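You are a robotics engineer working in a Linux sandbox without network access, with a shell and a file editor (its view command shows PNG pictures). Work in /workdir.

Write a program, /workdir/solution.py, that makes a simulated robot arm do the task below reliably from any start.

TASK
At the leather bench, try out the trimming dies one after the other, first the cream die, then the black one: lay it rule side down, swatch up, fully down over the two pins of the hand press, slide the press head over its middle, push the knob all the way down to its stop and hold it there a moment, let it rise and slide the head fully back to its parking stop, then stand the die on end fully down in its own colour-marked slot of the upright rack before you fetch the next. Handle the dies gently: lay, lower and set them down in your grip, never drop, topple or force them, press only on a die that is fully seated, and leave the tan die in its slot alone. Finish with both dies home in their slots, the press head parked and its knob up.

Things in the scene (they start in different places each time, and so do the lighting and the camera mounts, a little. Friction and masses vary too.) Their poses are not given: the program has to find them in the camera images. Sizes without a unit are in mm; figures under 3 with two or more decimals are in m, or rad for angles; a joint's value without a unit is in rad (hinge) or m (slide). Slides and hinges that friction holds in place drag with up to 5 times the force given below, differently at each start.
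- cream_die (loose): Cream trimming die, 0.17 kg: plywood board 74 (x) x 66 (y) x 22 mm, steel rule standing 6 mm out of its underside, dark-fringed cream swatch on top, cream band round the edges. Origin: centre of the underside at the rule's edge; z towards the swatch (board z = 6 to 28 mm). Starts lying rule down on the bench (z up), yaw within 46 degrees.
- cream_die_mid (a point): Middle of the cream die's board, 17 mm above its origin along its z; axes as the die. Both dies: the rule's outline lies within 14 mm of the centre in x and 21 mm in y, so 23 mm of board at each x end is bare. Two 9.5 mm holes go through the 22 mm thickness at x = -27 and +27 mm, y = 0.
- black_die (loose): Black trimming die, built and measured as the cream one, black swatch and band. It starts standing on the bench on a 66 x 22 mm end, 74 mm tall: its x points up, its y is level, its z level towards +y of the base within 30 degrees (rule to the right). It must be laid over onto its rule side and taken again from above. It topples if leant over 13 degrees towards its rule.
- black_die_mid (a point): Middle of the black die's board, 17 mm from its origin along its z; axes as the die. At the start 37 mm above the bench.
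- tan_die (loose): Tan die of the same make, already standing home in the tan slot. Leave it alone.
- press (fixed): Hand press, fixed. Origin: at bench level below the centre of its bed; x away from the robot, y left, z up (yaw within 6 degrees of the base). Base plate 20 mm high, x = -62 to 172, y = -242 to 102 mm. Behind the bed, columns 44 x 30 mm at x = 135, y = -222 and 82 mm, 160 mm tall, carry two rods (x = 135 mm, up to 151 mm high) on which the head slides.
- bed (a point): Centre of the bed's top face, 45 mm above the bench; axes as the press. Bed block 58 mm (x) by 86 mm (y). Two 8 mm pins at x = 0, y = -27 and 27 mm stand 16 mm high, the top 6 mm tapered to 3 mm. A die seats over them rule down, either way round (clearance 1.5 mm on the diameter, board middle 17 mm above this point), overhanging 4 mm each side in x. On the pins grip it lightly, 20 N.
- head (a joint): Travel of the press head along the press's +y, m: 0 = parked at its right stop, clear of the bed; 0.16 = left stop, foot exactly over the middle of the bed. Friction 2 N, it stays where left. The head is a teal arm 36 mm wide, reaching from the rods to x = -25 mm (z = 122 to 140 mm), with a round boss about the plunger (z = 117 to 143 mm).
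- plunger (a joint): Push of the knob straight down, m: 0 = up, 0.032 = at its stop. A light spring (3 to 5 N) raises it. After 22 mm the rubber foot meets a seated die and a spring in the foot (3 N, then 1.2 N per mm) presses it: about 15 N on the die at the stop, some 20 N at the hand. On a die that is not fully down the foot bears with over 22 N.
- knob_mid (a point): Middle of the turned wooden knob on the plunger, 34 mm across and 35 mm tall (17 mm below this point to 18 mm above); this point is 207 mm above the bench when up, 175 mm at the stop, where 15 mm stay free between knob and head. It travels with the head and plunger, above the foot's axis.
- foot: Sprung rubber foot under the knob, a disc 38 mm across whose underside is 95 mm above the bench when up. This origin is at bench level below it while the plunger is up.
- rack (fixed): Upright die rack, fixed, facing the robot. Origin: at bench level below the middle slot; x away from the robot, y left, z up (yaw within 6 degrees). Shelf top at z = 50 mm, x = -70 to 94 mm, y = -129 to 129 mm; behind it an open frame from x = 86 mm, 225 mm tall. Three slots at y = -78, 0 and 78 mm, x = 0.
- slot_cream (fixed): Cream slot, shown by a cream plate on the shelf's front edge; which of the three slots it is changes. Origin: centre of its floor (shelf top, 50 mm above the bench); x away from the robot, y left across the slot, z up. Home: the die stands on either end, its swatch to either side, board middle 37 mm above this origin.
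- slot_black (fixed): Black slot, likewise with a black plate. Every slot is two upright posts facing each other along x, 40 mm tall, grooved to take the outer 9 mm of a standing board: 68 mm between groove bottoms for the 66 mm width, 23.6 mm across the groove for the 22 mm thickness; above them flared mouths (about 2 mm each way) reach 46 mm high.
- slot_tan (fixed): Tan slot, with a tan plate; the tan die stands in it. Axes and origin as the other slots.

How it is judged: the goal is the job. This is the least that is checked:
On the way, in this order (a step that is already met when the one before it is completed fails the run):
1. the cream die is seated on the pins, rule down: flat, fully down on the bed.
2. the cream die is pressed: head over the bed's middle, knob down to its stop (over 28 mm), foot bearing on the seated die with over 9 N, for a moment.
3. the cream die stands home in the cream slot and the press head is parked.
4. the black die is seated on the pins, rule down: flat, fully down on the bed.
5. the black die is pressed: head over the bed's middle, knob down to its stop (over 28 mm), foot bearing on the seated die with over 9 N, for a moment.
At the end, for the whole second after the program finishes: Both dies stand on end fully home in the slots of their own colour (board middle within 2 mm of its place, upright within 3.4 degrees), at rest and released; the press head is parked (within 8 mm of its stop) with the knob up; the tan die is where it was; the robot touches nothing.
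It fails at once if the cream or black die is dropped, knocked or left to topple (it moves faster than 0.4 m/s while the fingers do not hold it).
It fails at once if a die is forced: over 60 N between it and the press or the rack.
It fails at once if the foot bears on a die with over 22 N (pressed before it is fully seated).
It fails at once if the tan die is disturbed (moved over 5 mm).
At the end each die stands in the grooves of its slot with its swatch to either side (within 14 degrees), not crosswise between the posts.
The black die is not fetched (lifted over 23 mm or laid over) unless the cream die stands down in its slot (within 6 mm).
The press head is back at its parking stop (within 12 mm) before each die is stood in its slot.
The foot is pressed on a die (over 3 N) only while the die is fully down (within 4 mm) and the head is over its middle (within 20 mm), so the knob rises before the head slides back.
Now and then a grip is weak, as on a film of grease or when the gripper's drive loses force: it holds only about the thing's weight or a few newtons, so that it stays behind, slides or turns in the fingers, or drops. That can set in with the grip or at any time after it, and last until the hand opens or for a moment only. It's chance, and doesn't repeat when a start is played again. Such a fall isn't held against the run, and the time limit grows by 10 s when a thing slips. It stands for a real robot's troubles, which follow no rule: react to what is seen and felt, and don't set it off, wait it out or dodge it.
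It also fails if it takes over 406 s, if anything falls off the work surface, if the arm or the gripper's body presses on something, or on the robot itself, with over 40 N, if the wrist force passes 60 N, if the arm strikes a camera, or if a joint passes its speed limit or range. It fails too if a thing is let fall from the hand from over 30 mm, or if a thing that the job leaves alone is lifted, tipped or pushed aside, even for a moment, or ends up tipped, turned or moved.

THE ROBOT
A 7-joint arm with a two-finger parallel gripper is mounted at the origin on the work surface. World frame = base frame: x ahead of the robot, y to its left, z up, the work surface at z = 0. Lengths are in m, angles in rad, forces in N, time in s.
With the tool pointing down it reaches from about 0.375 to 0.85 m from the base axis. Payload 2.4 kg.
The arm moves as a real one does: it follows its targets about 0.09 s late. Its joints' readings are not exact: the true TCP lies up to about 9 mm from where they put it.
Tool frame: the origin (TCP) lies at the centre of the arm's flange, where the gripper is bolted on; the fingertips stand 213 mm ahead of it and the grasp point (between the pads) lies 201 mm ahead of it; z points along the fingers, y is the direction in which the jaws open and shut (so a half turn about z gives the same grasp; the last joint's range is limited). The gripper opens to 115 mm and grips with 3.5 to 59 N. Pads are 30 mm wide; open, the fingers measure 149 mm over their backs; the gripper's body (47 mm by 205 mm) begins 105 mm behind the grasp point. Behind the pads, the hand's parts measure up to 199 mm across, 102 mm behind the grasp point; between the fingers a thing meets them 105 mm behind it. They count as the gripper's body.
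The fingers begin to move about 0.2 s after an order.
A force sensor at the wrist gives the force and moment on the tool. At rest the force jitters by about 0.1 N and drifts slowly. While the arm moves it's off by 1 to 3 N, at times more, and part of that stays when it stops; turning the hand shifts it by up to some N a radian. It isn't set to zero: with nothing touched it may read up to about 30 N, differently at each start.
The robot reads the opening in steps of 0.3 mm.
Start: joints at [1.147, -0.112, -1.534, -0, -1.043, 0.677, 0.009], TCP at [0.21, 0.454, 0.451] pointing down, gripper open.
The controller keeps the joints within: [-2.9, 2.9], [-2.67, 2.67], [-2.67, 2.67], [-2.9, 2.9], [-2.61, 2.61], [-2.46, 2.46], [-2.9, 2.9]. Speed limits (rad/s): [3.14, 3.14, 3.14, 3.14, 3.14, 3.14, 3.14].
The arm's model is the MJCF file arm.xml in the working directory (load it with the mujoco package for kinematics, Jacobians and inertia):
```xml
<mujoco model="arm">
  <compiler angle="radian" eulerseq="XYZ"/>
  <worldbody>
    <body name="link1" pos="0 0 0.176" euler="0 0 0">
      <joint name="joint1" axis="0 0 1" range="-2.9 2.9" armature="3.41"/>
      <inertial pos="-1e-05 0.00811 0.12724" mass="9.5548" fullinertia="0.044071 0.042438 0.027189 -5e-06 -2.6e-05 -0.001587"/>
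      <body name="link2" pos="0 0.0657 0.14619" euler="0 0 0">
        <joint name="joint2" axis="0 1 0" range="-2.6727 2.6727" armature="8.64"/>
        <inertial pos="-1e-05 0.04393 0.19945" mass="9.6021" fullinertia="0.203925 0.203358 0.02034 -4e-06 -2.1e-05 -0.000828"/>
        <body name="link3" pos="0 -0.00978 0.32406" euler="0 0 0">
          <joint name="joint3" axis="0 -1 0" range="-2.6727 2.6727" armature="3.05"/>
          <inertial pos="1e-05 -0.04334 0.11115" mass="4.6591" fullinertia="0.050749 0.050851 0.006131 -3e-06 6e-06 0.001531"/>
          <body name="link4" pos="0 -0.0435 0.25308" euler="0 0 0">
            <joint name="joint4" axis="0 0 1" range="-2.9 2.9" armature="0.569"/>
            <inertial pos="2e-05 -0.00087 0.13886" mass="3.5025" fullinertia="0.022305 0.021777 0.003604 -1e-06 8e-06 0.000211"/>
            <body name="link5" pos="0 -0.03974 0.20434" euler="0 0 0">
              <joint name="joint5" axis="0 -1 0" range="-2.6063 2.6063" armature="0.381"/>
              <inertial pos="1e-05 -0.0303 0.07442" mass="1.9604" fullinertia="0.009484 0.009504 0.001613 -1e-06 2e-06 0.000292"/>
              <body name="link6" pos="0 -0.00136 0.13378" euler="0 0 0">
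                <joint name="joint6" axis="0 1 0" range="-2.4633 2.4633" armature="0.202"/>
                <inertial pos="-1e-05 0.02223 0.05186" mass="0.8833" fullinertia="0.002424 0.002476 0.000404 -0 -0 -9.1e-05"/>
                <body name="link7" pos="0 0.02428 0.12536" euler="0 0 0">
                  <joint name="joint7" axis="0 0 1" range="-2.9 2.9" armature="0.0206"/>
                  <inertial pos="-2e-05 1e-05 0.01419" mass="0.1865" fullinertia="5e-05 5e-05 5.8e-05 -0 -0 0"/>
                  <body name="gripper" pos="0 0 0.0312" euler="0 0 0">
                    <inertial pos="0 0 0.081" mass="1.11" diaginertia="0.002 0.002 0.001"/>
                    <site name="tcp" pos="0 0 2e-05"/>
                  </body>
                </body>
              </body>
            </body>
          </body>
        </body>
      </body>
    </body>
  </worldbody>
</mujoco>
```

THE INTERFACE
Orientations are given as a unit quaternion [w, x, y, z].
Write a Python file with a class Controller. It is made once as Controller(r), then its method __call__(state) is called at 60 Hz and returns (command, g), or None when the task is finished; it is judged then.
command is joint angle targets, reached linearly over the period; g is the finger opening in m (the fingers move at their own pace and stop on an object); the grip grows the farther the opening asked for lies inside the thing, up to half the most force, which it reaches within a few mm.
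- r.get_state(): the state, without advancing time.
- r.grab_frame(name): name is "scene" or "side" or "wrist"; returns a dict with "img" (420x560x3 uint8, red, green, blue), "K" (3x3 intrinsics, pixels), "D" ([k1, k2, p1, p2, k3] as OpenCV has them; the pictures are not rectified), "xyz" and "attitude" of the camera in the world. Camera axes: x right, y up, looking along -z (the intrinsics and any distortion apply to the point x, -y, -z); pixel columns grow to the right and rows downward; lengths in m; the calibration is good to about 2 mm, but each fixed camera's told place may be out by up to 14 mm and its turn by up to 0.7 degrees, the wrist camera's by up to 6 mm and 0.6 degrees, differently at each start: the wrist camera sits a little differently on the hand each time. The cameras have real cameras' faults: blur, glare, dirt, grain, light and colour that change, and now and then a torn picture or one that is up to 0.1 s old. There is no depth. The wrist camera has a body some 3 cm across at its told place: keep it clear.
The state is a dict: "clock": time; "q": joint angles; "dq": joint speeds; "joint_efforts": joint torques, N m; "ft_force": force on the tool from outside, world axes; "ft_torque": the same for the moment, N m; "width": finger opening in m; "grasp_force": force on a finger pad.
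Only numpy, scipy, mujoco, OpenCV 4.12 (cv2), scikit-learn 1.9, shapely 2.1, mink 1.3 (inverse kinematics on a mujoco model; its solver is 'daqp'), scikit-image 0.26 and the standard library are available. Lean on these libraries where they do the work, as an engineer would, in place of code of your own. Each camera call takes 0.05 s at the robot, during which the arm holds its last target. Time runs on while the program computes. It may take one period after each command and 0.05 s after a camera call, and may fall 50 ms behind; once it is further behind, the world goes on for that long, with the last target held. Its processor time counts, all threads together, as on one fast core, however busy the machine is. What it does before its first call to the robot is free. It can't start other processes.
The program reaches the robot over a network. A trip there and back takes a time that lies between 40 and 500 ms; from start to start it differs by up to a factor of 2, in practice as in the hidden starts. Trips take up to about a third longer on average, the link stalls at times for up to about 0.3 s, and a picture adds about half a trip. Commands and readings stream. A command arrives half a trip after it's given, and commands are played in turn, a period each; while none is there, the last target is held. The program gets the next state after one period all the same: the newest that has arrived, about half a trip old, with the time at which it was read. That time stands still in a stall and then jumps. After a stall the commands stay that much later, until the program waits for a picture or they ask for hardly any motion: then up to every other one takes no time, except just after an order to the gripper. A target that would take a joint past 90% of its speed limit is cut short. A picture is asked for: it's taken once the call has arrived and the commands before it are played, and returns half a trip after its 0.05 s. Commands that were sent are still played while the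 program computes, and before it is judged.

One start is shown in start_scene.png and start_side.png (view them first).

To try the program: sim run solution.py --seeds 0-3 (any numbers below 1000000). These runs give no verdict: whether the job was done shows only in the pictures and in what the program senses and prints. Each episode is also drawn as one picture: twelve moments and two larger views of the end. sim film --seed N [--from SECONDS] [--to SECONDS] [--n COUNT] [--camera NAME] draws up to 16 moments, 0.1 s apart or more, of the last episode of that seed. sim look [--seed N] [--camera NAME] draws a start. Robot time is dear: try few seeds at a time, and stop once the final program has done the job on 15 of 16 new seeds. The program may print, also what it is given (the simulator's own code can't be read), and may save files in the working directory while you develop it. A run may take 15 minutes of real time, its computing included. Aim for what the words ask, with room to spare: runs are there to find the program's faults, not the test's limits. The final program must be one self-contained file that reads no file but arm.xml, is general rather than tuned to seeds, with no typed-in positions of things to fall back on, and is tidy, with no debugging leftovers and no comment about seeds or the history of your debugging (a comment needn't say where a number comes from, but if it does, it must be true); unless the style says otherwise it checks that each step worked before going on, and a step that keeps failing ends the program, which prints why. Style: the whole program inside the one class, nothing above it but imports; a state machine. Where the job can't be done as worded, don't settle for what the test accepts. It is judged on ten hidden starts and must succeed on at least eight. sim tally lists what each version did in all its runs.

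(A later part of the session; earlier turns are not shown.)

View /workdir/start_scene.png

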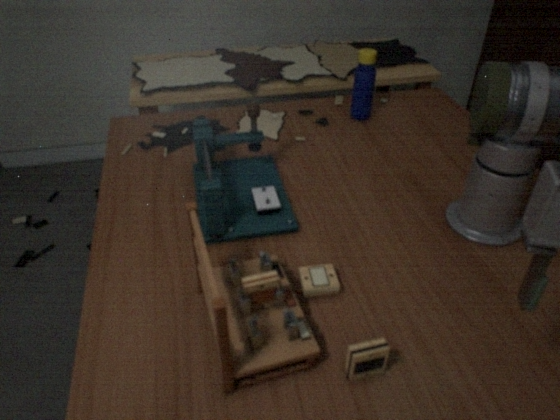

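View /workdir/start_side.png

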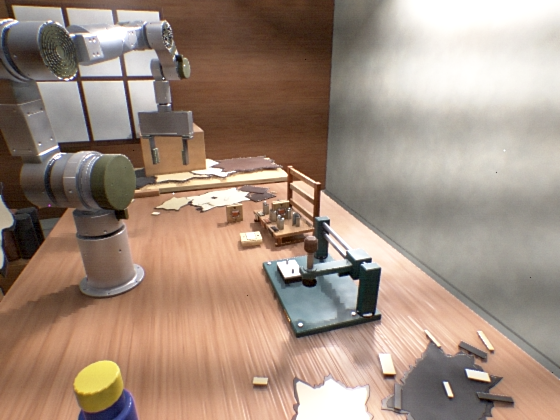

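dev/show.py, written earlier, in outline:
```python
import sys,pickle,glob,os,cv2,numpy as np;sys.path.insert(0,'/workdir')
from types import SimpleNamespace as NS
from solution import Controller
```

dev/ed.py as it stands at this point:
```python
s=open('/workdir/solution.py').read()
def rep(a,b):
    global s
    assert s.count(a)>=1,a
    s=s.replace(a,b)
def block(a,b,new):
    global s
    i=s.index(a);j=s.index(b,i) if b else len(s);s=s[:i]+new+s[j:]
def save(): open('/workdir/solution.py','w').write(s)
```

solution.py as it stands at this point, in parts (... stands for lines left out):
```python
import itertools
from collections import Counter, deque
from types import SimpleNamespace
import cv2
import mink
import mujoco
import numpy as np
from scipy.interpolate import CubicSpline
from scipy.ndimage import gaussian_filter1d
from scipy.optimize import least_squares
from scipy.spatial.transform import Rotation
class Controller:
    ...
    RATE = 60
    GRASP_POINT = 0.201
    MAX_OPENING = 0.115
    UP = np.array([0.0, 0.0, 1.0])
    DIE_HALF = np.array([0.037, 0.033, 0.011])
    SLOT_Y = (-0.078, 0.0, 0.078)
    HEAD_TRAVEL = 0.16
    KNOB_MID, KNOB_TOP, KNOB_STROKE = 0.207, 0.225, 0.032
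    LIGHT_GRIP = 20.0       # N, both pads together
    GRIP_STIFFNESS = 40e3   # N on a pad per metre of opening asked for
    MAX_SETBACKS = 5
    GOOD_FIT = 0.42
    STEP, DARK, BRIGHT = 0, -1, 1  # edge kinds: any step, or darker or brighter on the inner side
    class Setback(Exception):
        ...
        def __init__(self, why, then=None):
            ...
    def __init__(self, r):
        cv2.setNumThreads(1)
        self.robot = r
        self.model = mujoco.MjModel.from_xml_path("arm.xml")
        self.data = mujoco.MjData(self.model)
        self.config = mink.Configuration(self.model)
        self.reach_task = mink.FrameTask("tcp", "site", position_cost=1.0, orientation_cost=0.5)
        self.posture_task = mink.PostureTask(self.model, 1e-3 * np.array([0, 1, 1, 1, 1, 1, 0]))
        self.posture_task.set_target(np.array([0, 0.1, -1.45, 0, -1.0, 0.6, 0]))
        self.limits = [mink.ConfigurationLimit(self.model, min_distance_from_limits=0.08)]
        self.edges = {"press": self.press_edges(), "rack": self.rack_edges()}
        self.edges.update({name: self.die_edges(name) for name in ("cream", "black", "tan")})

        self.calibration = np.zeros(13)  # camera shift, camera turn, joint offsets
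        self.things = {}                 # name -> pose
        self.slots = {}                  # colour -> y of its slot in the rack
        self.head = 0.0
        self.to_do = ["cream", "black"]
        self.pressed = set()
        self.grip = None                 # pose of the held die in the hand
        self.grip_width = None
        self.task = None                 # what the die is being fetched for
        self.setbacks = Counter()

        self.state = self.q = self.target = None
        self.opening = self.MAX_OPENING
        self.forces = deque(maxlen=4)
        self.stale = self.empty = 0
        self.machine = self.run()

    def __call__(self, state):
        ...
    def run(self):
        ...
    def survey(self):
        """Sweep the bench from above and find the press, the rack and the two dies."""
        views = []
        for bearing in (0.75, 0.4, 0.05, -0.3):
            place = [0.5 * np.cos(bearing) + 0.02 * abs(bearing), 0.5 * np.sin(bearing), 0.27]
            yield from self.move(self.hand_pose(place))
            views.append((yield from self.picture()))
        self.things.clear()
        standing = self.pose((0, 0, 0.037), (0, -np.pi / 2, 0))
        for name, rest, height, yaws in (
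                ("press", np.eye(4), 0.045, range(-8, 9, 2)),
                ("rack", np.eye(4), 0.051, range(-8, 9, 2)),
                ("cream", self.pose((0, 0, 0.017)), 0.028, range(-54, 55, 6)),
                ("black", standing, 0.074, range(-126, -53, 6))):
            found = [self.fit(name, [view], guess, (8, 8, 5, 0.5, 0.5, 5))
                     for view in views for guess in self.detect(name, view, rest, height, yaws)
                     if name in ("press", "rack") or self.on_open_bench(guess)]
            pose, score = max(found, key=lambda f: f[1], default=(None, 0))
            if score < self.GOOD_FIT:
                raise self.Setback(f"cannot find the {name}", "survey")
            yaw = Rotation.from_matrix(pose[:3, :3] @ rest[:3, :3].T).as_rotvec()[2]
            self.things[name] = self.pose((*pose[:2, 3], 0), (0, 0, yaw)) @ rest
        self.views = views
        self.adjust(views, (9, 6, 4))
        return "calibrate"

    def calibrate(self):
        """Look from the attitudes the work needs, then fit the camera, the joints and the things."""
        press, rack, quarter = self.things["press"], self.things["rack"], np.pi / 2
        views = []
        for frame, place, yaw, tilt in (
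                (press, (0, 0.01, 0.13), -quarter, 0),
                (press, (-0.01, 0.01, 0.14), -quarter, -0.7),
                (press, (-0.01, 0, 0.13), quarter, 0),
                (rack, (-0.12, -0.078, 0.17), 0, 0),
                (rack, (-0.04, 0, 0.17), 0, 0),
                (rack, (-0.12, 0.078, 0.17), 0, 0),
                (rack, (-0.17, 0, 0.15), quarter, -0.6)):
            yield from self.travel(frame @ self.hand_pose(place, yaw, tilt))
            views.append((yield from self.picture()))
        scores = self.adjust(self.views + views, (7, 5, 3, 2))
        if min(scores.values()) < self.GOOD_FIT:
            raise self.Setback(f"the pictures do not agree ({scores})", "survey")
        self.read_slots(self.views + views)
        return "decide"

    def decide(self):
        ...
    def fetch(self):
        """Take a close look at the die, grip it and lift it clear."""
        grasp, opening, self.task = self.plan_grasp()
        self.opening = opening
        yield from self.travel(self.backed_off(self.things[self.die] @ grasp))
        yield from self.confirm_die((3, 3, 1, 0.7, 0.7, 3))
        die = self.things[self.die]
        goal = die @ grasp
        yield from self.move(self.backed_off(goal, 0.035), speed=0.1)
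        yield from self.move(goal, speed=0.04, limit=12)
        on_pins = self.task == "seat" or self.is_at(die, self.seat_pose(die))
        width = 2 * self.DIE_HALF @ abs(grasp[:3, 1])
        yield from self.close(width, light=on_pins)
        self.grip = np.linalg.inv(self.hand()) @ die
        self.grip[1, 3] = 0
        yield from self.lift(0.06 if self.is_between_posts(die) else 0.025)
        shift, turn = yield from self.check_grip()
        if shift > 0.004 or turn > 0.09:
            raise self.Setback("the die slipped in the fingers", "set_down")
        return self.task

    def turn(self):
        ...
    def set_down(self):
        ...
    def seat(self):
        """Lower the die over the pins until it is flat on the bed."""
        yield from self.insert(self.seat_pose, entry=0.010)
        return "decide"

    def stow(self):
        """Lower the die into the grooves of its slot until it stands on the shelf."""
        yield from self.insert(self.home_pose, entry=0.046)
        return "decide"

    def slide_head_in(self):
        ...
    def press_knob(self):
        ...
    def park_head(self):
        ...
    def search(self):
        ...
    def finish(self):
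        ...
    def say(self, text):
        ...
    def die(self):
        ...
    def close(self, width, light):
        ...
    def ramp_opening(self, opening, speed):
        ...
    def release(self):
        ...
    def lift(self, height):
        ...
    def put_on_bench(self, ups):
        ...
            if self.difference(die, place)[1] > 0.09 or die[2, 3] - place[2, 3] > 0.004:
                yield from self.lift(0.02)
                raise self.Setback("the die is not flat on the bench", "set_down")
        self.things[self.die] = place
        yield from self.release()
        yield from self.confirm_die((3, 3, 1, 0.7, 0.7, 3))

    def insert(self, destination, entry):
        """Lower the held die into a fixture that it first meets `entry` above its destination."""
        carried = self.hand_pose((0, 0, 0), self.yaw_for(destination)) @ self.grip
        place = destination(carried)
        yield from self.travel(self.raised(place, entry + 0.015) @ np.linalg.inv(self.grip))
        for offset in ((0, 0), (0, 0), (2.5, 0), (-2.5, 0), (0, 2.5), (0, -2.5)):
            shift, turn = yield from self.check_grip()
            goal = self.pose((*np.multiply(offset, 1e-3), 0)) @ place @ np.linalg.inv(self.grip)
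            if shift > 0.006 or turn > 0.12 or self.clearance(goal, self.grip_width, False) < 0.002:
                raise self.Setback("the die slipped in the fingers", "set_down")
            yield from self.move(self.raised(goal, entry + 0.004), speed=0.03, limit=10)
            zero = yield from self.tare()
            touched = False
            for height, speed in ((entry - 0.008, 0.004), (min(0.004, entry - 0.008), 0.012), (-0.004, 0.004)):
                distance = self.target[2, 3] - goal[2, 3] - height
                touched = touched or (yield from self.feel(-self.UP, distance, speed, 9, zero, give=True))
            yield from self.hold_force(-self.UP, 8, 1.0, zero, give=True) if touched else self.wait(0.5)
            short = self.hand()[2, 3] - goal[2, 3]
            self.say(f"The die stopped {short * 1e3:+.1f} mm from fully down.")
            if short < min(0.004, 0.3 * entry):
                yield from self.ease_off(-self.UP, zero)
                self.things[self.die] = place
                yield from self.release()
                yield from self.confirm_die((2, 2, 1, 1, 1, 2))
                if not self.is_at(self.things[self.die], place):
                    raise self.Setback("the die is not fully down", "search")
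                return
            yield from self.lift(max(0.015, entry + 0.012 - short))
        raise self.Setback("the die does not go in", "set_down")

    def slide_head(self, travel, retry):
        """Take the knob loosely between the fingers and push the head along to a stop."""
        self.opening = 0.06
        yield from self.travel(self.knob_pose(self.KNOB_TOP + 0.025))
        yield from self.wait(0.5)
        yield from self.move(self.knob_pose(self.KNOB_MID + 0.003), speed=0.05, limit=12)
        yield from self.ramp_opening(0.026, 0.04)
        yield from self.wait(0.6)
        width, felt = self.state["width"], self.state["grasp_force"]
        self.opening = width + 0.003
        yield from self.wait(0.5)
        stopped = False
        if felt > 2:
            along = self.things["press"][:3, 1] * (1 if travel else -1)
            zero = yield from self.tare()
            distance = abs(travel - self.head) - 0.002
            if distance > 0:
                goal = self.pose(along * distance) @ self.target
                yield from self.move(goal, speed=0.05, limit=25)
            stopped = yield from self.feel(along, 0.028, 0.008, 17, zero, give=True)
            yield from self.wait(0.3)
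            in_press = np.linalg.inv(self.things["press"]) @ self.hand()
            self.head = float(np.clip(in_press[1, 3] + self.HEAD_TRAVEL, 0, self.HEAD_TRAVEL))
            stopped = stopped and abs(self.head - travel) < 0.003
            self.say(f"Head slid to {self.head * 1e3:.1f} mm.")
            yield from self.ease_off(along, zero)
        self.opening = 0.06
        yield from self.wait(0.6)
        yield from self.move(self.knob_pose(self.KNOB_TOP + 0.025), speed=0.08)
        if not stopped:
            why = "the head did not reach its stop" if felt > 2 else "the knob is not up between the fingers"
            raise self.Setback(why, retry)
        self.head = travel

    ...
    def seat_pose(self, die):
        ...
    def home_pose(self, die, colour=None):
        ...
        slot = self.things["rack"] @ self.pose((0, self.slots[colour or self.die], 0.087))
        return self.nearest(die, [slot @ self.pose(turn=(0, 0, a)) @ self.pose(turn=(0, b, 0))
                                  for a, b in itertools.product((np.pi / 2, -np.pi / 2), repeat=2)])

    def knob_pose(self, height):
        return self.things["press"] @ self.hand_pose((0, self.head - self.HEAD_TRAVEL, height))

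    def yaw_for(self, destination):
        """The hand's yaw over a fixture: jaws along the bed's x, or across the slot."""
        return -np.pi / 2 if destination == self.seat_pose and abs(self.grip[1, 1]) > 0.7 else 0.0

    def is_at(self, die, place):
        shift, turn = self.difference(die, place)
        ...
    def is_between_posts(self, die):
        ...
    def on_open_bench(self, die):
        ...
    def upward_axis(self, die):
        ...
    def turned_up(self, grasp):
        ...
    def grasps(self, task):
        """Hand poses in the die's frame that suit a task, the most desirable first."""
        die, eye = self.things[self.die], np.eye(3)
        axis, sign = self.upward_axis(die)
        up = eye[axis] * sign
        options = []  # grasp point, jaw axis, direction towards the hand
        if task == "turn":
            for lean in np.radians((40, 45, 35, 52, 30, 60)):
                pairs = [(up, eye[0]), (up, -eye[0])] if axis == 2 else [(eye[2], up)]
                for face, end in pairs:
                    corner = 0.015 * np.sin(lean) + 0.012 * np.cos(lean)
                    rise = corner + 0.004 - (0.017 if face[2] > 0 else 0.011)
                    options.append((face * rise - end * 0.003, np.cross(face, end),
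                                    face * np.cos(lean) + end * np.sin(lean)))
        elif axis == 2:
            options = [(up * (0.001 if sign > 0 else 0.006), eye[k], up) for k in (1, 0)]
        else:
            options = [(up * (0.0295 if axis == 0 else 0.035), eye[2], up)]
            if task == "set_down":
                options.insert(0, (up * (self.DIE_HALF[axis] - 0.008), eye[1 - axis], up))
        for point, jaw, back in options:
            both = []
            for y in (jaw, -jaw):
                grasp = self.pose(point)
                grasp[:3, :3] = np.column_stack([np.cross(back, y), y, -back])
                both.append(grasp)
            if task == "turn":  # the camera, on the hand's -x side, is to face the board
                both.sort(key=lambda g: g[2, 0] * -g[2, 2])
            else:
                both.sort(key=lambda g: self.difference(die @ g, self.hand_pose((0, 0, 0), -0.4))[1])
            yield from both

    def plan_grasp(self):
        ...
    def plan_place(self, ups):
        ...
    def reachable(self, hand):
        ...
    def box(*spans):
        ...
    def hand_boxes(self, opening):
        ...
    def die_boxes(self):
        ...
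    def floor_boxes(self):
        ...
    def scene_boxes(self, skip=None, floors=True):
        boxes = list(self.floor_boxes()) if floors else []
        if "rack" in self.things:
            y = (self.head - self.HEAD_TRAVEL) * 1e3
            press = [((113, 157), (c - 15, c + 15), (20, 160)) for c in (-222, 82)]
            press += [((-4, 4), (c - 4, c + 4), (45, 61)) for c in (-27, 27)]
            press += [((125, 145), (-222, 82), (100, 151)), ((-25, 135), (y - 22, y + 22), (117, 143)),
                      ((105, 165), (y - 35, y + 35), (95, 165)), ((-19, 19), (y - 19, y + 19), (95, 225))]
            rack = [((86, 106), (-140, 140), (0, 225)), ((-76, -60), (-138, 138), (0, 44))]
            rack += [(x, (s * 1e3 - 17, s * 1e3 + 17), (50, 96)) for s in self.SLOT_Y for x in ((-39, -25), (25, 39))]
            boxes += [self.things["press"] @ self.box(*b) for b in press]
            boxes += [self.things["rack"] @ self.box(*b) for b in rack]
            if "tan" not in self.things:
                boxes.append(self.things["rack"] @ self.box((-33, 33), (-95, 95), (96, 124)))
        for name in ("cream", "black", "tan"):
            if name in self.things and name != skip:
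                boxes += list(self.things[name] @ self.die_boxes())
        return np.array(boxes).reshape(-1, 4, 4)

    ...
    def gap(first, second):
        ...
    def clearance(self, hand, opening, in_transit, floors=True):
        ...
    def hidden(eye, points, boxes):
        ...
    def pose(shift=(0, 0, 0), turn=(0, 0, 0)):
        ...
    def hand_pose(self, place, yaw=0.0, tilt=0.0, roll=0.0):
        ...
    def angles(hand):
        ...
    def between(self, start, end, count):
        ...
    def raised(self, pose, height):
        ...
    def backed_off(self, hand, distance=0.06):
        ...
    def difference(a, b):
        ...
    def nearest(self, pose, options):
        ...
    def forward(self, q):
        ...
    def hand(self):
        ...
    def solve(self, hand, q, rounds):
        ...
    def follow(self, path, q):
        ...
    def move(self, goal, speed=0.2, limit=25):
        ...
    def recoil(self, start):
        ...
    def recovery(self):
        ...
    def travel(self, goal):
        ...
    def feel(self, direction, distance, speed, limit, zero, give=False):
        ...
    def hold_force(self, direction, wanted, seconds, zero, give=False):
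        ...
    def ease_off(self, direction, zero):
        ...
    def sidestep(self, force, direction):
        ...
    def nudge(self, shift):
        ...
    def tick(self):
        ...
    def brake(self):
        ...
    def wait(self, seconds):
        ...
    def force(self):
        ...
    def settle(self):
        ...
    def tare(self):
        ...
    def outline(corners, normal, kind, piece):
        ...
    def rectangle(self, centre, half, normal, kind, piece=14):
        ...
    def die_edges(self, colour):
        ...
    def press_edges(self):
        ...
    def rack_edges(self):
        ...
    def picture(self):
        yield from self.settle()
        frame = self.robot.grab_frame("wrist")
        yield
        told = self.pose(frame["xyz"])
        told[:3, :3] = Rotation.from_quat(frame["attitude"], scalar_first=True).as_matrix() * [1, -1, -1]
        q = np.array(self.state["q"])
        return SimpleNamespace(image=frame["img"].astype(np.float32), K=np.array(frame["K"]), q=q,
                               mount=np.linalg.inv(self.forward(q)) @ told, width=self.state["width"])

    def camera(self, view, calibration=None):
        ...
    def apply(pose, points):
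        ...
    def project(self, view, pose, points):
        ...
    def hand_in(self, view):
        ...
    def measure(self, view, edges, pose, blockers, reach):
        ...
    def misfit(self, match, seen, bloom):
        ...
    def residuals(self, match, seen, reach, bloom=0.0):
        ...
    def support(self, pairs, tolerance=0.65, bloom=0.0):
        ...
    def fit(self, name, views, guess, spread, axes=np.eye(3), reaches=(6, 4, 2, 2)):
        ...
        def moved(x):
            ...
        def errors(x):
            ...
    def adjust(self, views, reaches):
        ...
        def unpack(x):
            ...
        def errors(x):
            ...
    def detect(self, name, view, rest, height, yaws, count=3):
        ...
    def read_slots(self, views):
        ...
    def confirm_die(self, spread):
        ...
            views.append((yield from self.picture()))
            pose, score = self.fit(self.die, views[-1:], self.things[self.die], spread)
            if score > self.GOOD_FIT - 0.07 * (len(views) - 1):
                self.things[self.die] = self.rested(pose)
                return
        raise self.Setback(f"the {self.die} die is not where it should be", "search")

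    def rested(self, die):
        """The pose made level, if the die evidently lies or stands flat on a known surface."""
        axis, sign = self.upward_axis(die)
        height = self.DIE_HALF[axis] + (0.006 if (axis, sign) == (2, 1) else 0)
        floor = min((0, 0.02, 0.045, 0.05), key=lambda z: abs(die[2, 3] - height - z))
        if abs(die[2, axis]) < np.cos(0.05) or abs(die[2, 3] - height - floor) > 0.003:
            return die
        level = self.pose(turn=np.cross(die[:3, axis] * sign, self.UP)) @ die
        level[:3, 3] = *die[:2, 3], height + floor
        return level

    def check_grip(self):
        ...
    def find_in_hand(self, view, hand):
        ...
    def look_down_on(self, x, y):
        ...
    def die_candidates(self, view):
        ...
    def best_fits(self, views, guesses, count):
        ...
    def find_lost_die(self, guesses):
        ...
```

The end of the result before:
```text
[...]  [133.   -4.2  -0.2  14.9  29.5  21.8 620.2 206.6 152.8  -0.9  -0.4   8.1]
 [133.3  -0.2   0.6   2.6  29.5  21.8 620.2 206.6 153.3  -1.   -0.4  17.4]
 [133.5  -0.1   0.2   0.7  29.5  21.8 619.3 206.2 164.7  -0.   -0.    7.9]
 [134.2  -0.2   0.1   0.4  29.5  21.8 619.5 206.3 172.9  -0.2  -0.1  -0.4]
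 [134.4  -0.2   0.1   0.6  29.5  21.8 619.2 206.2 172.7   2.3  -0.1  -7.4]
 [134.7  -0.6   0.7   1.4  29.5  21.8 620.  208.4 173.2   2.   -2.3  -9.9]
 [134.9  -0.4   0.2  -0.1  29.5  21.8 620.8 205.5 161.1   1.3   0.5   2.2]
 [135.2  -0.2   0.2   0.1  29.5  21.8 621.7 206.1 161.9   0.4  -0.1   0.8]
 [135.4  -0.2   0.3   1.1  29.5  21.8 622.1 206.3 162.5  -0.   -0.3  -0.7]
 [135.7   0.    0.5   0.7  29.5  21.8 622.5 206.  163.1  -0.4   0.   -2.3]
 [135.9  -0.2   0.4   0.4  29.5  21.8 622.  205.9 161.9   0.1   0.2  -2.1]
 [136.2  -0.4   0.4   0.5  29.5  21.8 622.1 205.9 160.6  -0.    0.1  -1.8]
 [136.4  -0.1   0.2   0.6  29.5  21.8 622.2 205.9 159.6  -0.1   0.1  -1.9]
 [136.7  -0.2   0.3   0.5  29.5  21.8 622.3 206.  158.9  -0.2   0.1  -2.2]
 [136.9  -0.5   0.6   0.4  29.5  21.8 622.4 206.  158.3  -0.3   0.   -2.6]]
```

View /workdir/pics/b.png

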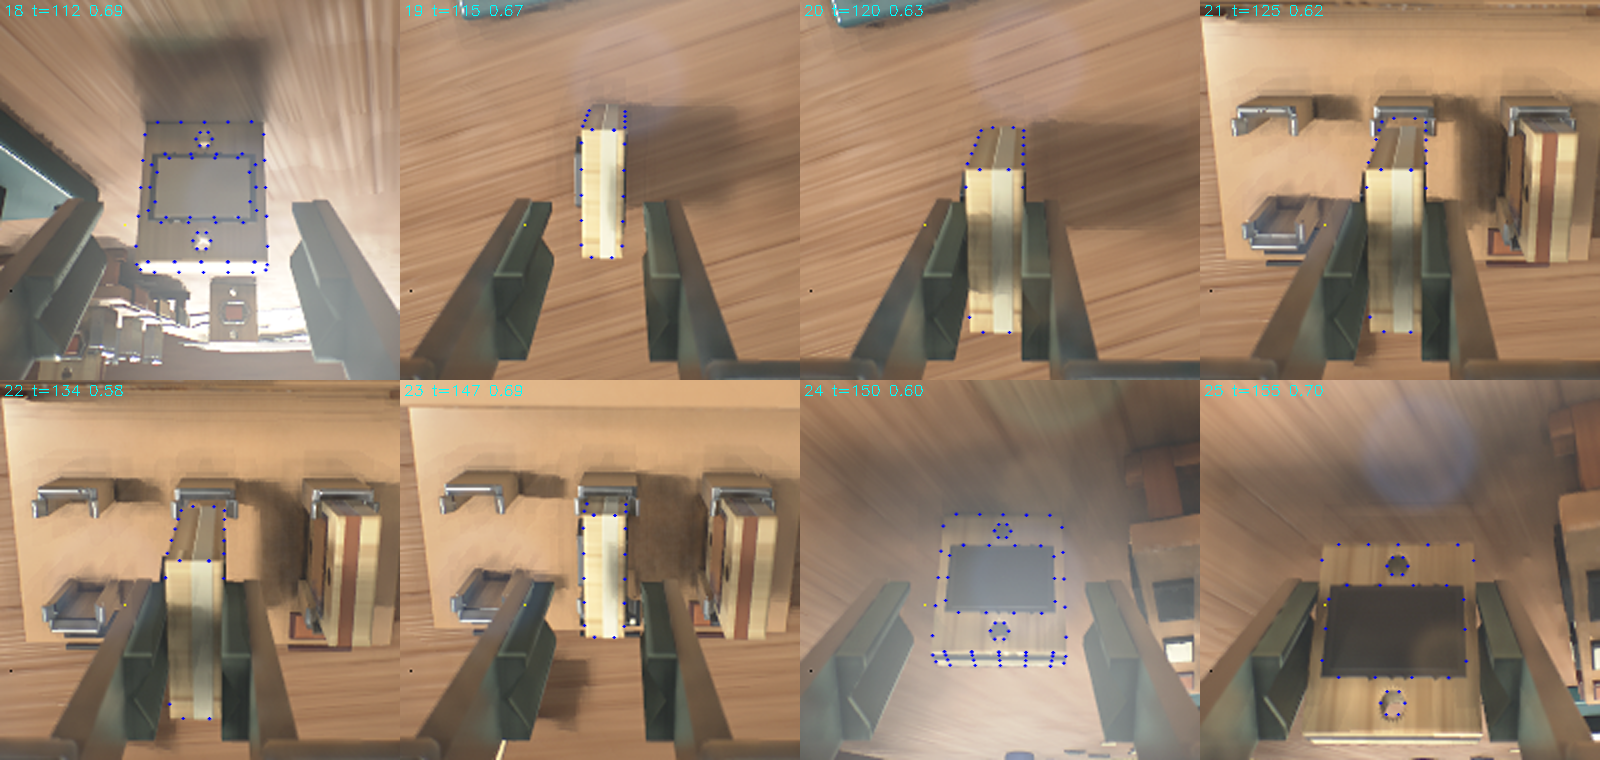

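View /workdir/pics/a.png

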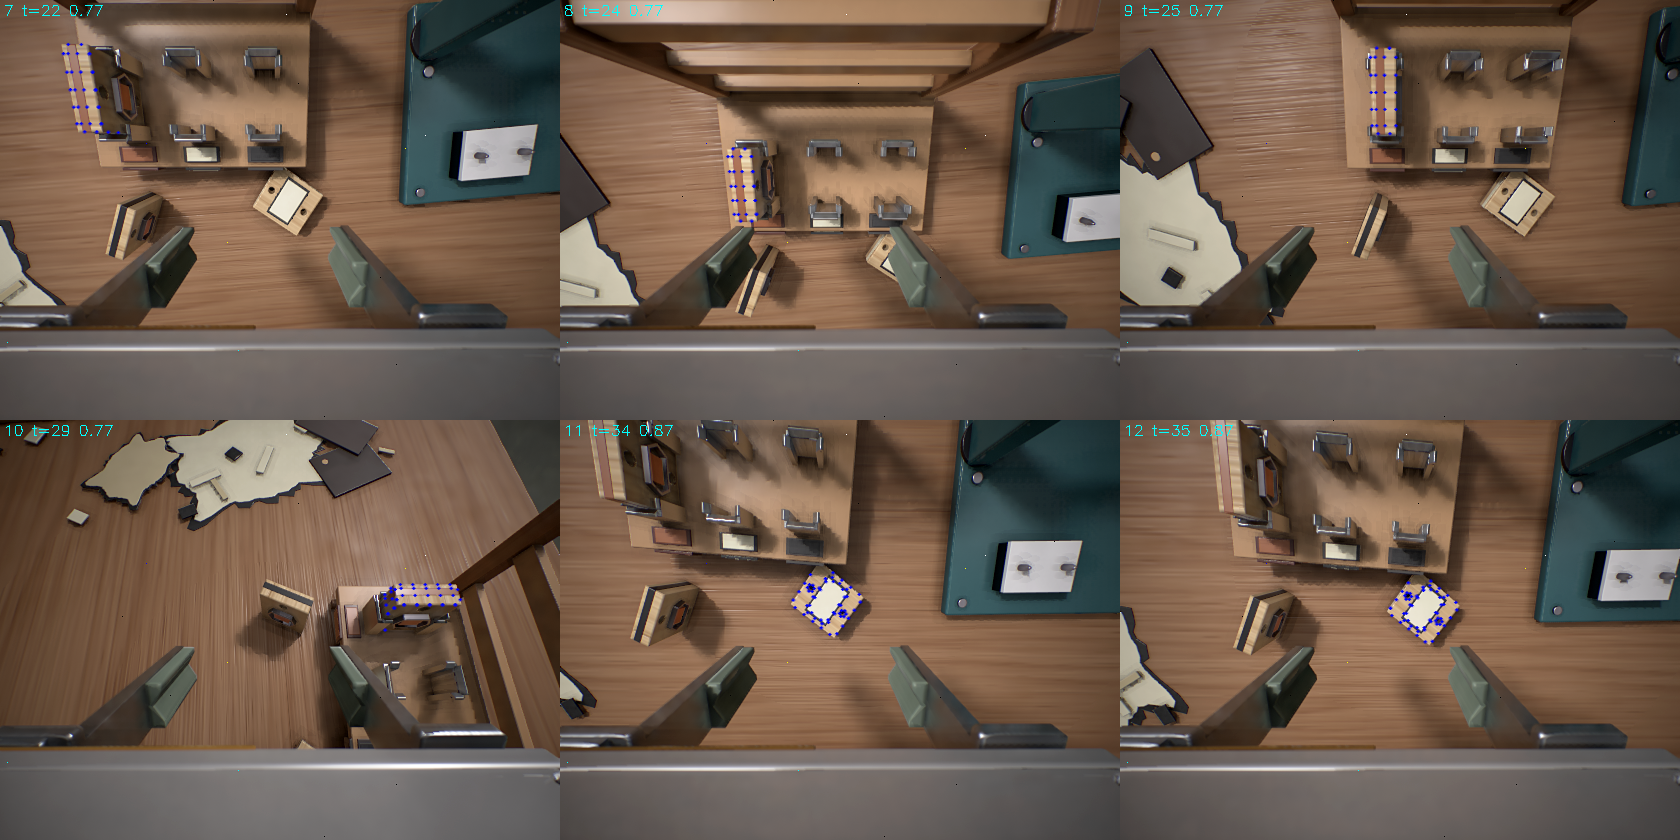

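```bash
cd /workdir; export OMP_NUM_THREADS=1; cat > dev/local.py <<'E'
import sys;sys.path.insert(0,'dev')
from show import *
for id in sys.argv[1:]:
    D,c,V=load(id);print(id,'tan in rack',(np.linalg.inv(D['things']['rack'])@D['things']['tan'])[:3,3]*1e3)
    for i,v in enumerate(V):
        c.things=dict(v.things if i>10 else V[11].things);c.head=v.head;h=c.forward(v.q+c.calibration[6:]);rk=c.things['rack']
        p=(np.linalg.inv(rk)@h)[:3,3]
        if abs(p[0])<.13 and abs(p[1])<.1 and p[2]<.2:
            if v.grip is not None:c.things[v.die]=h@v.grip
            a,s=c.fit('rack',[v],rk,(3,3,.01,.01,.01,.01),reaches=(3,2,2));b,t=c.fit('tan',[v],c.things['tan'],(3,3,.01,.01,.01,.5),reaches=(3,2,2))
            a2,s2=c.fit('rack',[v],rk,(3,3,3,.01,.01,.01),reaches=(3,2,2))
            print('  ',i,(p*1e3).round(),v.grip is not None,'rack',(a-rk)[:2,3]*1e3,round(s,2),'freez',(a2-rk)[:3,3]*1e3,'tan',(np.linalg.inv(rk)@b)[:2,3]*1e3,round(t,2))
D,c,V=load('599340');T=D['things'];print((np.linalg.inv(T['rack'])@T['cream']@np.array([[37,37,-37,-37],[33,-33,33,-33],[0]*4,[1000]*4])).T)
E
python dev/local.py 543427 471495 473429 8240182; python -c "
import sys;sys.path.insert(0,'dev')
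from show import *
D,c,V=load('599340')
cv2.imwrite('pics/a.png',np.hstack([cv2.resize(V[i].image[y:y+140,x:x+160].astype('u1'),None,fx=5,fy=5,interpolation=cv2.INTER_CUBIC) for i,x,y in((11,190,90),(10,300,140))])[...,::-1])"; sim look --seed 3 --camera side
```

View /workdir/pics/a.png

```text
543427 tan in rack [ -0.37 -78.06  87.46]
   7 [-125.  -80.  171.] False rack [-0.01  0.05] 0.71 freez [-0.01  0.09 -0.32] tan [ -0.69 -78.07] 0.75
   8 [-45.  -1. 171.] False rack [-0.32  0.09] 0.75 freez [-0.67  0.19 -0.96] tan [ -0.2 -78. ] 0.71
   9 [-124.   77.  172.] False rack [-0.13 -0.02] 0.79 freez [-0.15 -0.02 -0.13] tan [ -0.31 -78.03] 0.69
   21 [ -0.   0. 176.] True rack [-0.48  0.13] 0.71 freez [-0.78  0.22 -0.8 ] tan [ -0.35 -78.07] 0.68
   22 [ -1.   0. 173.] True rack [-0.56  0.17] 0.72 freez [-0.86  0.24 -0.71] tan [ -0.23 -78.07] 0.66
   23 [  5.   0. 183.] False rack [-0.6   0.14] 0.69 freez [-0.95  0.22 -1.12] tan [ -0.28 -78.05] 0.67
   38 [ -1.  78. 175.] True rack [-0.58  0.12] 0.67 freez [-0.6   0.12 -0.04] tan [ -0.29 -78.06] 0.76
   39 [ -1.  78. 184.] False rack [-0.37  0.08] 0.7 freez [-0.54  0.06 -0.37] tan [ -0.43 -78.1 ] 0.75
471495 tan in rack [-0.19 -0.03 87.41]
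   7 [-119.  -79.  170.] False rack [-0.09  0.33] 0.64 freez [-0.05  0.51 -1.04] tan [-0.08  0.03] 0.7
   8 [-39.  -1. 169.] False rack [-0.18  0.13] 0.74 freez [-0.49  0.2  -1.02] tan [-0.35  0.  ] 0.75
   9 [-119.   77.  170.] False rack [-0.08 -0.04] 0.67 freez [-0.11 -0.16 -0.98] tan [-0.58 -0.08] 0.69
   21 [ -1. -78. 177.] True rack [-0.45  0.45] 0.66 freez [-0.71  0.65 -0.63] tan [-0.13  0.05] 0.67
   22 [  1. -78. 185.] False rack [-0.3   0.27] 0.65 freez [-0.59  0.52 -0.7 ] tan [-0.27  0.02] 0.66
   37 [ -0.  79. 176.] True rack [-0.32  0.06] 0.64 freez [-0.26  0.09  0.21] tan [-1.17 -0.17] 0.68
   38 [ -2.  78. 188.] False rack [-0.7   0.03] 0.63 freez [-0.65  0.04  0.12] tan [-0.41 -0.15] 0.71
473429 tan in rack [-0.31  0.02 87.46]
   7 [-122.  -75.  173.] False rack [-0.05  0.13] 0.68 freez [-0.02  0.19 -0.25] tan [-0.45  0.06] 0.74
   8 [-42.   3. 173.] False rack [-0.62  0.15] 0.65 freez [-0.8   0.2  -1.43] tan [-0.36  0.06] 0.78
   9 [-122.   82.  173.] False rack [ 0.04 -0.09] 0.65 freez [-0.06 -0.24 -1.5 ] tan [-0.97  0.07] 0.73
   21 [ -1.  78. 175.] True rack [-0.26  0.03] 0.69 freez [-0.99 -0.32 -1.53] tan [-0.43  0.1 ] 0.74
   22 [ -1.  78. 184.] False rack [-0.26  0.09] 0.71 freez [-0.73 -0.21 -1.26] tan [-0.56  0.08] 0.74
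   37 [ -1. -78. 177.] True rack [-0.41  0.14] 0.61 freez [-0.46  0.18 -0.18] tan [-0.29  0.04] 0.73
   38 [  0. -78. 185.] False rack [-0.35  0.05] 0.62 freez [-0.42  0.11 -0.26] tan [-0.26  0.01] 0.72
8240182 tan in rack [ -0.41 -78.09  87.38]
   7 [-123.  -81.  171.] False rack [0.04 0.07] 0.7 freez [ 0.04  0.11 -0.15] tan [ -0.73 -78.08] 0.7
   8 [-43.  -2. 172.] False rack [-0.19  0.04] 0.69 freez [-0.48  0.05 -0.98] tan [ -0.16 -78.12] 0.6
   9 [-122.   75.  172.] False rack [-0.11 -0.21] 0.76 freez [-0.13 -0.2  -0.32] tan [ -0.4  -78.13] 0.78
   21 [ -0.  78. 177.] True rack [-0.47 -0.08] 0.72 freez [-0.52 -0.1  -0.11] tan [ -0.39 -78.13] 0.62
   22 [ -1.  78. 178.] False rack [-0.54 -0.06] 0.72 freez [-0.62 -0.11 -0.16] tan [ -0.43 -78.16] 0.65
   37 [  0.   0. 176.] True rack [-0.74 -0.06] 0.65 freez [-1.16 -0.03 -1.09] tan [ -0.62 -78.06] 0.61
   38 [ -0.   0. 177.] False rack [-0.56 -0.08] 0.68 freez [-0.92 -0.03 -1.32] tan [ -0.56 -78.03] 0.58
[[-124.54  -58.64   17.   1000.  ]
 [ -69.2   -94.59   17.   1000.  ]
 [-164.86 -120.69   17.   1000.  ]
 [-109.51 -156.65   17.   1000.  ]]
picture: /workdir/pics/look_3.png
```

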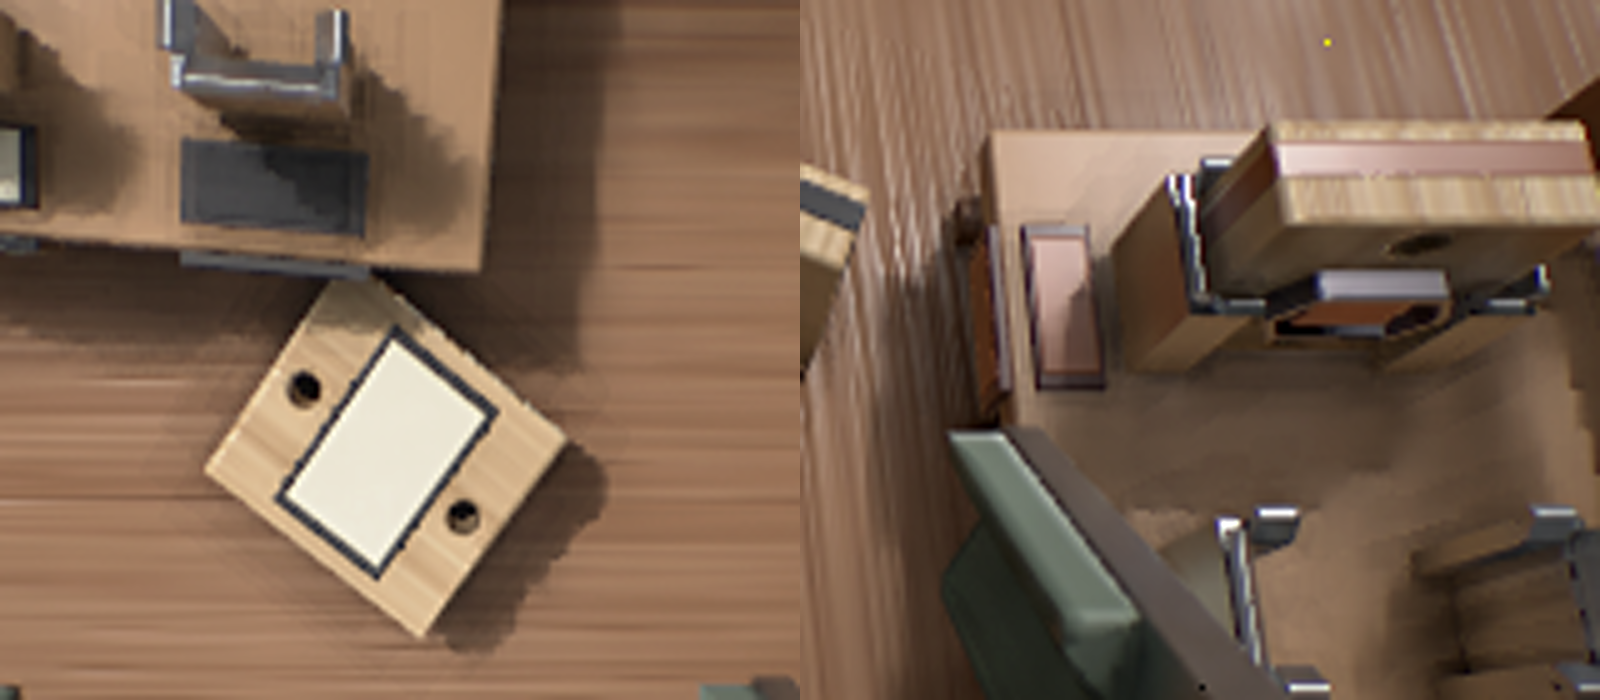

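```bash
cd /workdir; export OMP_NUM_THREADS=1 OPENBLAS_NUM_THREADS=1; python - <<'E'
import sys;sys.path.insert(0,'dev')
from ed import *
rep("self.insert(self.seat_pose, entry=0.010)",'self.insert("press", self.seat_pose, entry=0.010)')
rep("self.insert(self.home_pose, entry=0.046)",'self.insert("rack", self.home_pose, entry=0.046)')
block("    def insert(","    def slide_head(self",'''    def insert(self, fixture, destination, entry):
        """Lower the held die into a fixture that it first meets `entry` above its destination."""
        across_bed = fixture == "press" and abs(self.grip[1, 1]) > 0.7
        place = destination(self.hand_pose((0, 0, 0), -np.pi / 2 * across_bed) @ self.grip)
        yield from self.travel(self.raised(place, entry + 0.015) @ np.linalg.inv(self.grip))
        offset = np.zeros(3)
        for attempt in range(5):
            shift, turn = yield from self.check_grip()
            self.sight(fixture)
            place = destination(place)
            goal = self.pose(offset) @ place @ np.linalg.inv(self.grip)
            if shift > 0.006 or turn > 0.12 or self.clearance(goal, self.grip_width, False) < 0.002:
                raise self.Setback("the die slipped in the fingers", "set_down")
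            yield from self.move(self.raised(goal, entry + 0.004), speed=0.03, limit=10)
            zero = yield from self.tare()
            inside = entry - 0.011
            for height, speed, limit in ((inside, 0.004, 6), (min(0.004, inside), 0.014, 9), (-0.004, 0.004, 7)):
                distance = self.target[2, 3] - goal[2, 3] - height
                if (yield from self.feel(-self.UP, distance, speed, limit, zero, give=True)):
                    break
            yield from self.hold_force(-self.UP, 7, 0.7, zero, give=True)
            short, push = self.hand()[2, 3] - goal[2, 3], (self.force() - zero) * (1, 1, 0)
            self.say(f"The die stopped {short * 1e3:+.1f} mm from fully down.")
            if short < min(0.0045, 0.35 * entry):
                yield from self.ease_off(-self.UP, zero)
                self.things[self.die] = place
                yield from self.release()
                yield from self.confirm_die((2, 2, 1, 1, 1, 2))
                if not self.is_at(self.things[self.die], place):
                    raise self.Setback("the die is not fully down", "search")
                return
            if np.linalg.norm(push) > 1:
                offset += 0.001 * push / np.linalg.norm(push)
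            elif attempt:
                offset = 0.002 * np.array([np.cos(2.1 * attempt), np.sin(2.1 * attempt), 0])
            yield from self.lift(max(0.015, entry + 0.012 - short))
        raise self.Setback("the die does not go in", "set_down")

''')
block("    def yaw_for","    def is_at","")
rep("    def rested(",'''    def sight(self, fixture):
        """Correct a fixture's place from the latest picture, which shows it beside the held die."""
        self.things[self.die] = self.hand() @ self.grip
        pose, score = self.fit(fixture, [self.view], self.things[fixture], (0.7, 0.7, 0.01, 0.01, 0.01, 0.01), reaches=(2, 2))
        if score > self.GOOD_FIT and self.difference(pose, self.things[fixture])[0] < 0.002:
            self.things[fixture] = pose

    def rested(''')
rep('''        return SimpleNamespace(image=frame["img"].astype(np.float32), K=np.array(frame["K"]), q=q,
                               mount=np.linalg.inv(self.forward(q)) @ told, width=self.state["width"])
''','''        self.view = SimpleNamespace(image=frame["img"].astype(np.float32), K=np.array(frame["K"]), q=q,
                                    mount=np.linalg.inv(self.forward(q)) @ told, width=self.state["width"])
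        return self.view
''')
rep("        self.setbacks = Counter()\n","        self.sweep = []                  # pictures of the survey\n        self.view = None                 # the latest picture\n        self.setbacks = Counter()\n")
rep("self.views","self.sweep")
rep('''            options = [(up * (0.001 if sign > 0 else 0.006), eye[k], up) for k in (1, 0)]''','''            options = [(up * (0.001 if sign > 0 else 0.006) + eye[1 - k] * offset, eye[k], up)
                       for offset in (0, 0.01, -0.01, 0.02, -0.02) for k in (1, 0)]''')
rep('''        yield from self.lift(0.06 if''','''        yield from self.draw_out(die)
        yield from self.lift(0.06 if''')
rep("    def lift(",'''    def draw_out(self, die):
        """Bring a die that lies close under the rack's shelf into the open before lifting it."""
        if self.gap(die @ self.die_boxes(), self.floor_boxes()[:1]) > 0.005:
            return
        rack = self.things["rack"]
        shelf = rack @ self.box((-75, 94), (-135, 135), (0, 50))[None]
        outward = -rack[:3, 0]
        for distance in np.arange(0, 0.05, 0.005):
            if self.gap(self.pose(outward * distance) @ die @ self.die_boxes(), shelf) > 0.004:
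                break
        if distance:
            yield from self.move(self.pose(outward * (distance + 0.005) + 0.002 * self.UP) @ self.target, speed=0.02)

    def lift(''')
rep("rack = [((86, 106), (-140, 140), (0, 225)), ((-76, -60), (-138, 138), (0, 44))]","rack = [((86, 106), (-140, 140), (0, 225)), ((-75, 94), (-135, 135), (0, 46))]")
save()
E
cat > dev/plan.py <<'E'
import sys,time;sys.path.insert(0,'/workdir')
from solution import *
from collections import Counter
class M(Controller):
    def say(s,t): pass
    def hand(s): return s.target
    def move(s,goal,speed=.2,limit=25):
        d=np.linalg.norm(goal[:3,3]-s.target[:3,3]);sw=np.linalg.norm(s.angles(goal)-s.angles(s.target));n=3+int(d/.03+sw/.15)
        j=s.follow(s.between(s.target,goal,n),s.q)
        if j is None: raise s.Setback('reach %s %s'%(goal[:3,3].round(2),s.angles(goal).round(2)))
        s.jump=max(s.jump,abs(s.q-j[0]).max());s.q=j[-1];s.target=goal;s.Q.append(j);s.t+=max(.45,d/speed,1.6*d**.5,abs(np.diff(j,axis=0)).max()*(n-1));yield
    def confirm_die(s,*a): yield
    def check_grip(s): yield; return 0,0
    def sight(s,f): pass
    def tare(s): yield; return np.zeros(3)
    def force(s): return np.zeros(3)
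    def wait(s,t): yield
    def hold_force(s,*a,**k): yield
    def close(s,w,light): s.grip_width=s.opening=s.state['width']=w; s.seq.append(s.task); yield
    def ramp_opening(s,o,v): s.opening=s.state['width']=o; yield
    def feel(s,d,dist,*a,**k): yield from s.move(s.pose(d*min(dist,.004) if dist<.0091 else d*dist)@s.target); return False
    def slide_head(s,t,r):
        s.opening=.06;yield from s.travel(s.knob_pose(.25));s.head=t;yield from s.move(s.knob_pose(.25))
    def press_knob(s): s.pressed.add(s.die);yield;return 'park_head'
    def search(s): raise s.Setback('search');yield
def trial(seed,odd):
    r=np.random.default_rng(seed);U=r.uniform;c=M(None);P=c.pose;c.seq=[];c.Q=[];c.t=0;c.jump=0
    c.things={'press':P((U(.515,.56),U(-.18,-.115),0),(0,0,U(-.105,.105))),'rack':P((U(.595,.64),U(.175,.225),0),(0,0,U(-.105,.105)))}
    c.slots=dict(zip(('cream','black','tan'),r.permutation(c.SLOT_Y)));c.things['tan']=c.home_pose(np.eye(4),'tan')
    while 1:
        ys=r.permutation([U(.07,.16),U(.27,.345)])
        c.things['cream']=P((U(.415,.495),ys[0],.017),(0,0,U(-.8,.8)))
        c.things['black']=P((U(.415,.49),ys[1],.037),(0,0,-np.pi/2+U(-.53,.53)))@P(turn=(0,-np.pi/2,0))
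        if odd:
            turn,h=[((0,0,0),.017),((np.pi,0,0),.011),((0,-np.pi/2,0),.037),((np.pi/2,0,0),.033)][r.integers(4)]
            c.things['cream']=P((U(.33,.55),U(-.2,.33),h),(0,0,U(-3.14,3.14)))@P(turn=turn)
            if r.random()<.5:c.pressed.add('cream')
            if c.gap(c.things['cream']@c.die_boxes(),np.concatenate([c.scene_boxes('cream',False),c.floor_boxes()[1:]]))<.003:continue
        f=c.floor_boxes()[3:]
        if c.gap(c.things['black']@c.die_boxes(),f)>.005 and c.gap(c.things['cream']@c.die_boxes(),f)>-.012:break
    if odd:c.to_do=['cream']
    c.target=c.things['rack']@c.hand_pose((-.17,0,.15),np.pi/2,-.6);c.q=c.follow(c.between(c.hand_pose((.45,.2,.15)),c.target,10),np.array([.4,.1,-1.45,0,-1,.6,.4]))[-1]
    c.state={'width':.115,'clock':0};n='decide';t=time.process_time()
    try:
        while n!='done':
            g=getattr(c,n)()
            try:
                while 1:next(g)
            except StopIteration as e:n=e.value
            if len(c.seq)>14:raise c.Setback('loop')
    except c.Setback as e: print(seed,n,c.die,e,c.seq,(np.linalg.inv(c.things['rack'])@c.things[c.die])[:3].round(2).tolist());return 'FAIL',None
    Q=np.vstack(c.Q);return ' '.join(c.seq),(c.t,time.process_time()-t,c.jump,*Q.min(0),*Q.max(0))
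if __name__=='__main__':
    from multiprocessing import Pool
    np.set_printoptions(precision=2,suppress=True,linewidth=170)
    for odd in(0,1):
        R=Pool(4).starmap(trial,[(i,odd) for i in range(int(sys.argv[1]))]);print(Counter(r[0] for r in R));A=np.array([r[1] for r in R if r[1]]);print(A.mean(0)[:3],A.max(0)[:3],A.min(0)[3:10],A.max(0)[10:])
E
time python dev/plan.py 120
```

```text
82 fetch black reach [0.5  0.39 0.07] [1.12 0.   0.87] ['seat', 'turn', 'stow'] [[-0.0, 0.86, 0.51, -0.15], [-0.0, -0.51, 0.86, 0.16], [1.0, 0.0, 0.0, 0.04]]
Counter({'seat turn stow turn seat turn stow': 93, 'seat turn stow set_down turn seat turn stow': 26, 'FAIL': 1})
[87.68  0.98  0.  ] [103.34   1.21   0.  ] [-1.16 -0.98 -2.59 -0.78 -1.57 -0.78 -2.52] [ 1.28  1.19 -0.49  0.87 -0.64  1.76  2.51]
49 fetch cream reach [ 0.35 -0.08  0.07] [-0.66  0.   -0.7 ] ['set_down', 'turn'] [[-0.85, -0.53, 0.0, -0.21], [0.53, -0.85, 0.0, -0.33], [0.0, 0.0, 1.0, 0.02]]
50 fetch cream reach [ 0.36 -0.01  0.07] [-0.46  0.   -0.7 ] ['turn'] [[-0.88, -0.47, 0.0, -0.26], [0.47, -0.88, 0.0, -0.2], [0.0, 0.0, 1.0, 0.02]]
88 fetch cream reach [0.41 0.08 0.08] [-1.39  0.    0.  ] ['turn'] [[-0.26, -0.97, 0.0, -0.2], [0.97, -0.26, 0.0, -0.15], [0.0, 0.0, 1.0, 0.02]]
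94 fetch cream reach [0.38 0.07 0.07] [ 0.19 -0.   -0.7 ] ['set_down', 'turn'] [[0.97, -0.23, 0.0, -0.18], [0.23, 0.97, 0.0, -0.12], [0.0, 0.0, 1.0, 0.02]]
27 turn cream reach [ 0.35 -0.03  0.07] [-0.1   0.   -0.79] ['turn'] [[0.16, -0.99, 0.0, -0.24], [0.99, 0.16, 0.0, -0.25], [0.0, 0.0, 1.0, 0.02]]
28 fetch cream reach [0.35 0.05 0.07] [ 0.59  0.   -0.7 ] ['turn'] [[0.81, -0.58, 0.0, -0.21], [0.58, 0.81, 0.0, -0.11], [0.0, 0.0, 1.0, 0.02]]
64 turn cream reach [0.38 0.01 0.06] [ 0.01  0.   -0.91] ['turn'] [[-0.99, 0.1, 0.0, -0.17], [-0.1, -0.99, 0.0, -0.23], [0.0, 0.0, 1.0, 0.02]]
99 fetch cream reach [0.36 0.01 0.07] [-0.4 -0.  -0.7] ['set_down', 'turn'] [[-0.92, -0.4, 0.0, -0.25], [0.4, -0.92, 0.0, -0.2], [0.0, 0.0, 1.0, 0.02]]
4 fetch cream reach [0.34 0.29 0.07] [-0.94  0.   -0.7 ] ['turn'] [[-0.61, -0.79, 0.0, -0.24], [0.79, -0.61, 0.0, 0.05], [0.0, 0.0, 1.0, 0.02]]
5 turn cream reach [ 0.38 -0.09  0.05] [-1.8   0.    0.87] ['turn'] [[-0.92, -0.39, 0.0, -0.22], [0.39, -0.92, 0.0, -0.38], [0.0, 0.0, 1.0, 0.02]]
72 fetch cream reach [0.39 0.04 0.07] [-0.33  0.   -0.7 ] ['turn'] [[-0.96, -0.29, 0.0, -0.17], [0.29, -0.96, 0.0, -0.19], [0.0, 0.0, 1.0, 0.02]]
79 fetch cream reach [0.35 0.17 0.07] [ 0.01  0.   -0.7 ] ['turn'] [[-1.0, 0.09, 0.0, -0.21], [-0.09, -1.0, 0.0, -0.03], [0.0, 0.0, 1.0, 0.02]]
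63 turn cream reach [ 0.38 -0.02  0.05] [-0.05  0.   -0.87] ['turn', 'turn'] [[1.0, -0.02, 0.0, -0.21], [0.02, 1.0, 0.0, -0.22], [0.0, 0.0, 1.0, 0.02]]
84 turn cream reach [ 0.38 -0.02  0.05] [-0.06  0.   -0.87] ['turn', 'turn'] [[0.87, 0.49, 0.0, -0.26], [-0.49, 0.87, 0.0, -0.2], [0.0, 0.0, 1.0, 0.02]]
86 fetch cream reach [0.35 0.2  0.07] [ 0.52  0.   -0.79] ['set_down'] [[0.44, 0.0, -0.9, -0.22], [-0.9, 0.0, -0.44, 0.04], [0.0, 1.0, 0.0, 0.03]]
117 fetch cream reach [ 0.37 -0.1   0.07] [-0.7  0.  -0.7] ['turn'] [[-0.79, -0.61, 0.0, -0.2], [0.61, -0.79, 0.0, -0.33], [0.0, 0.0, 1.0, 0.02]]
Counter({'turn stow': 34, 'stow': 21, 'turn seat turn stow': 21, 'FAIL': 16, 'seat turn stow': 10, 'turn turn stow': 9, 'turn turn seat turn stow': 6, 'set_down turn turn stow': 1, 'set_down turn seat turn stow': 1, 'set_down turn stow': 1})
[30.82  0.32  0.  ] [67.68  0.72  0.  ] [-1.5  -1.26 -2.59 -1.29 -2.09 -1.08 -2.67] [ 1.67  0.88 -0.89  0.97 -0.73  1.32  2.59]

real	0m43.271s
user	2m38.303s
sys	0m0.317s
```

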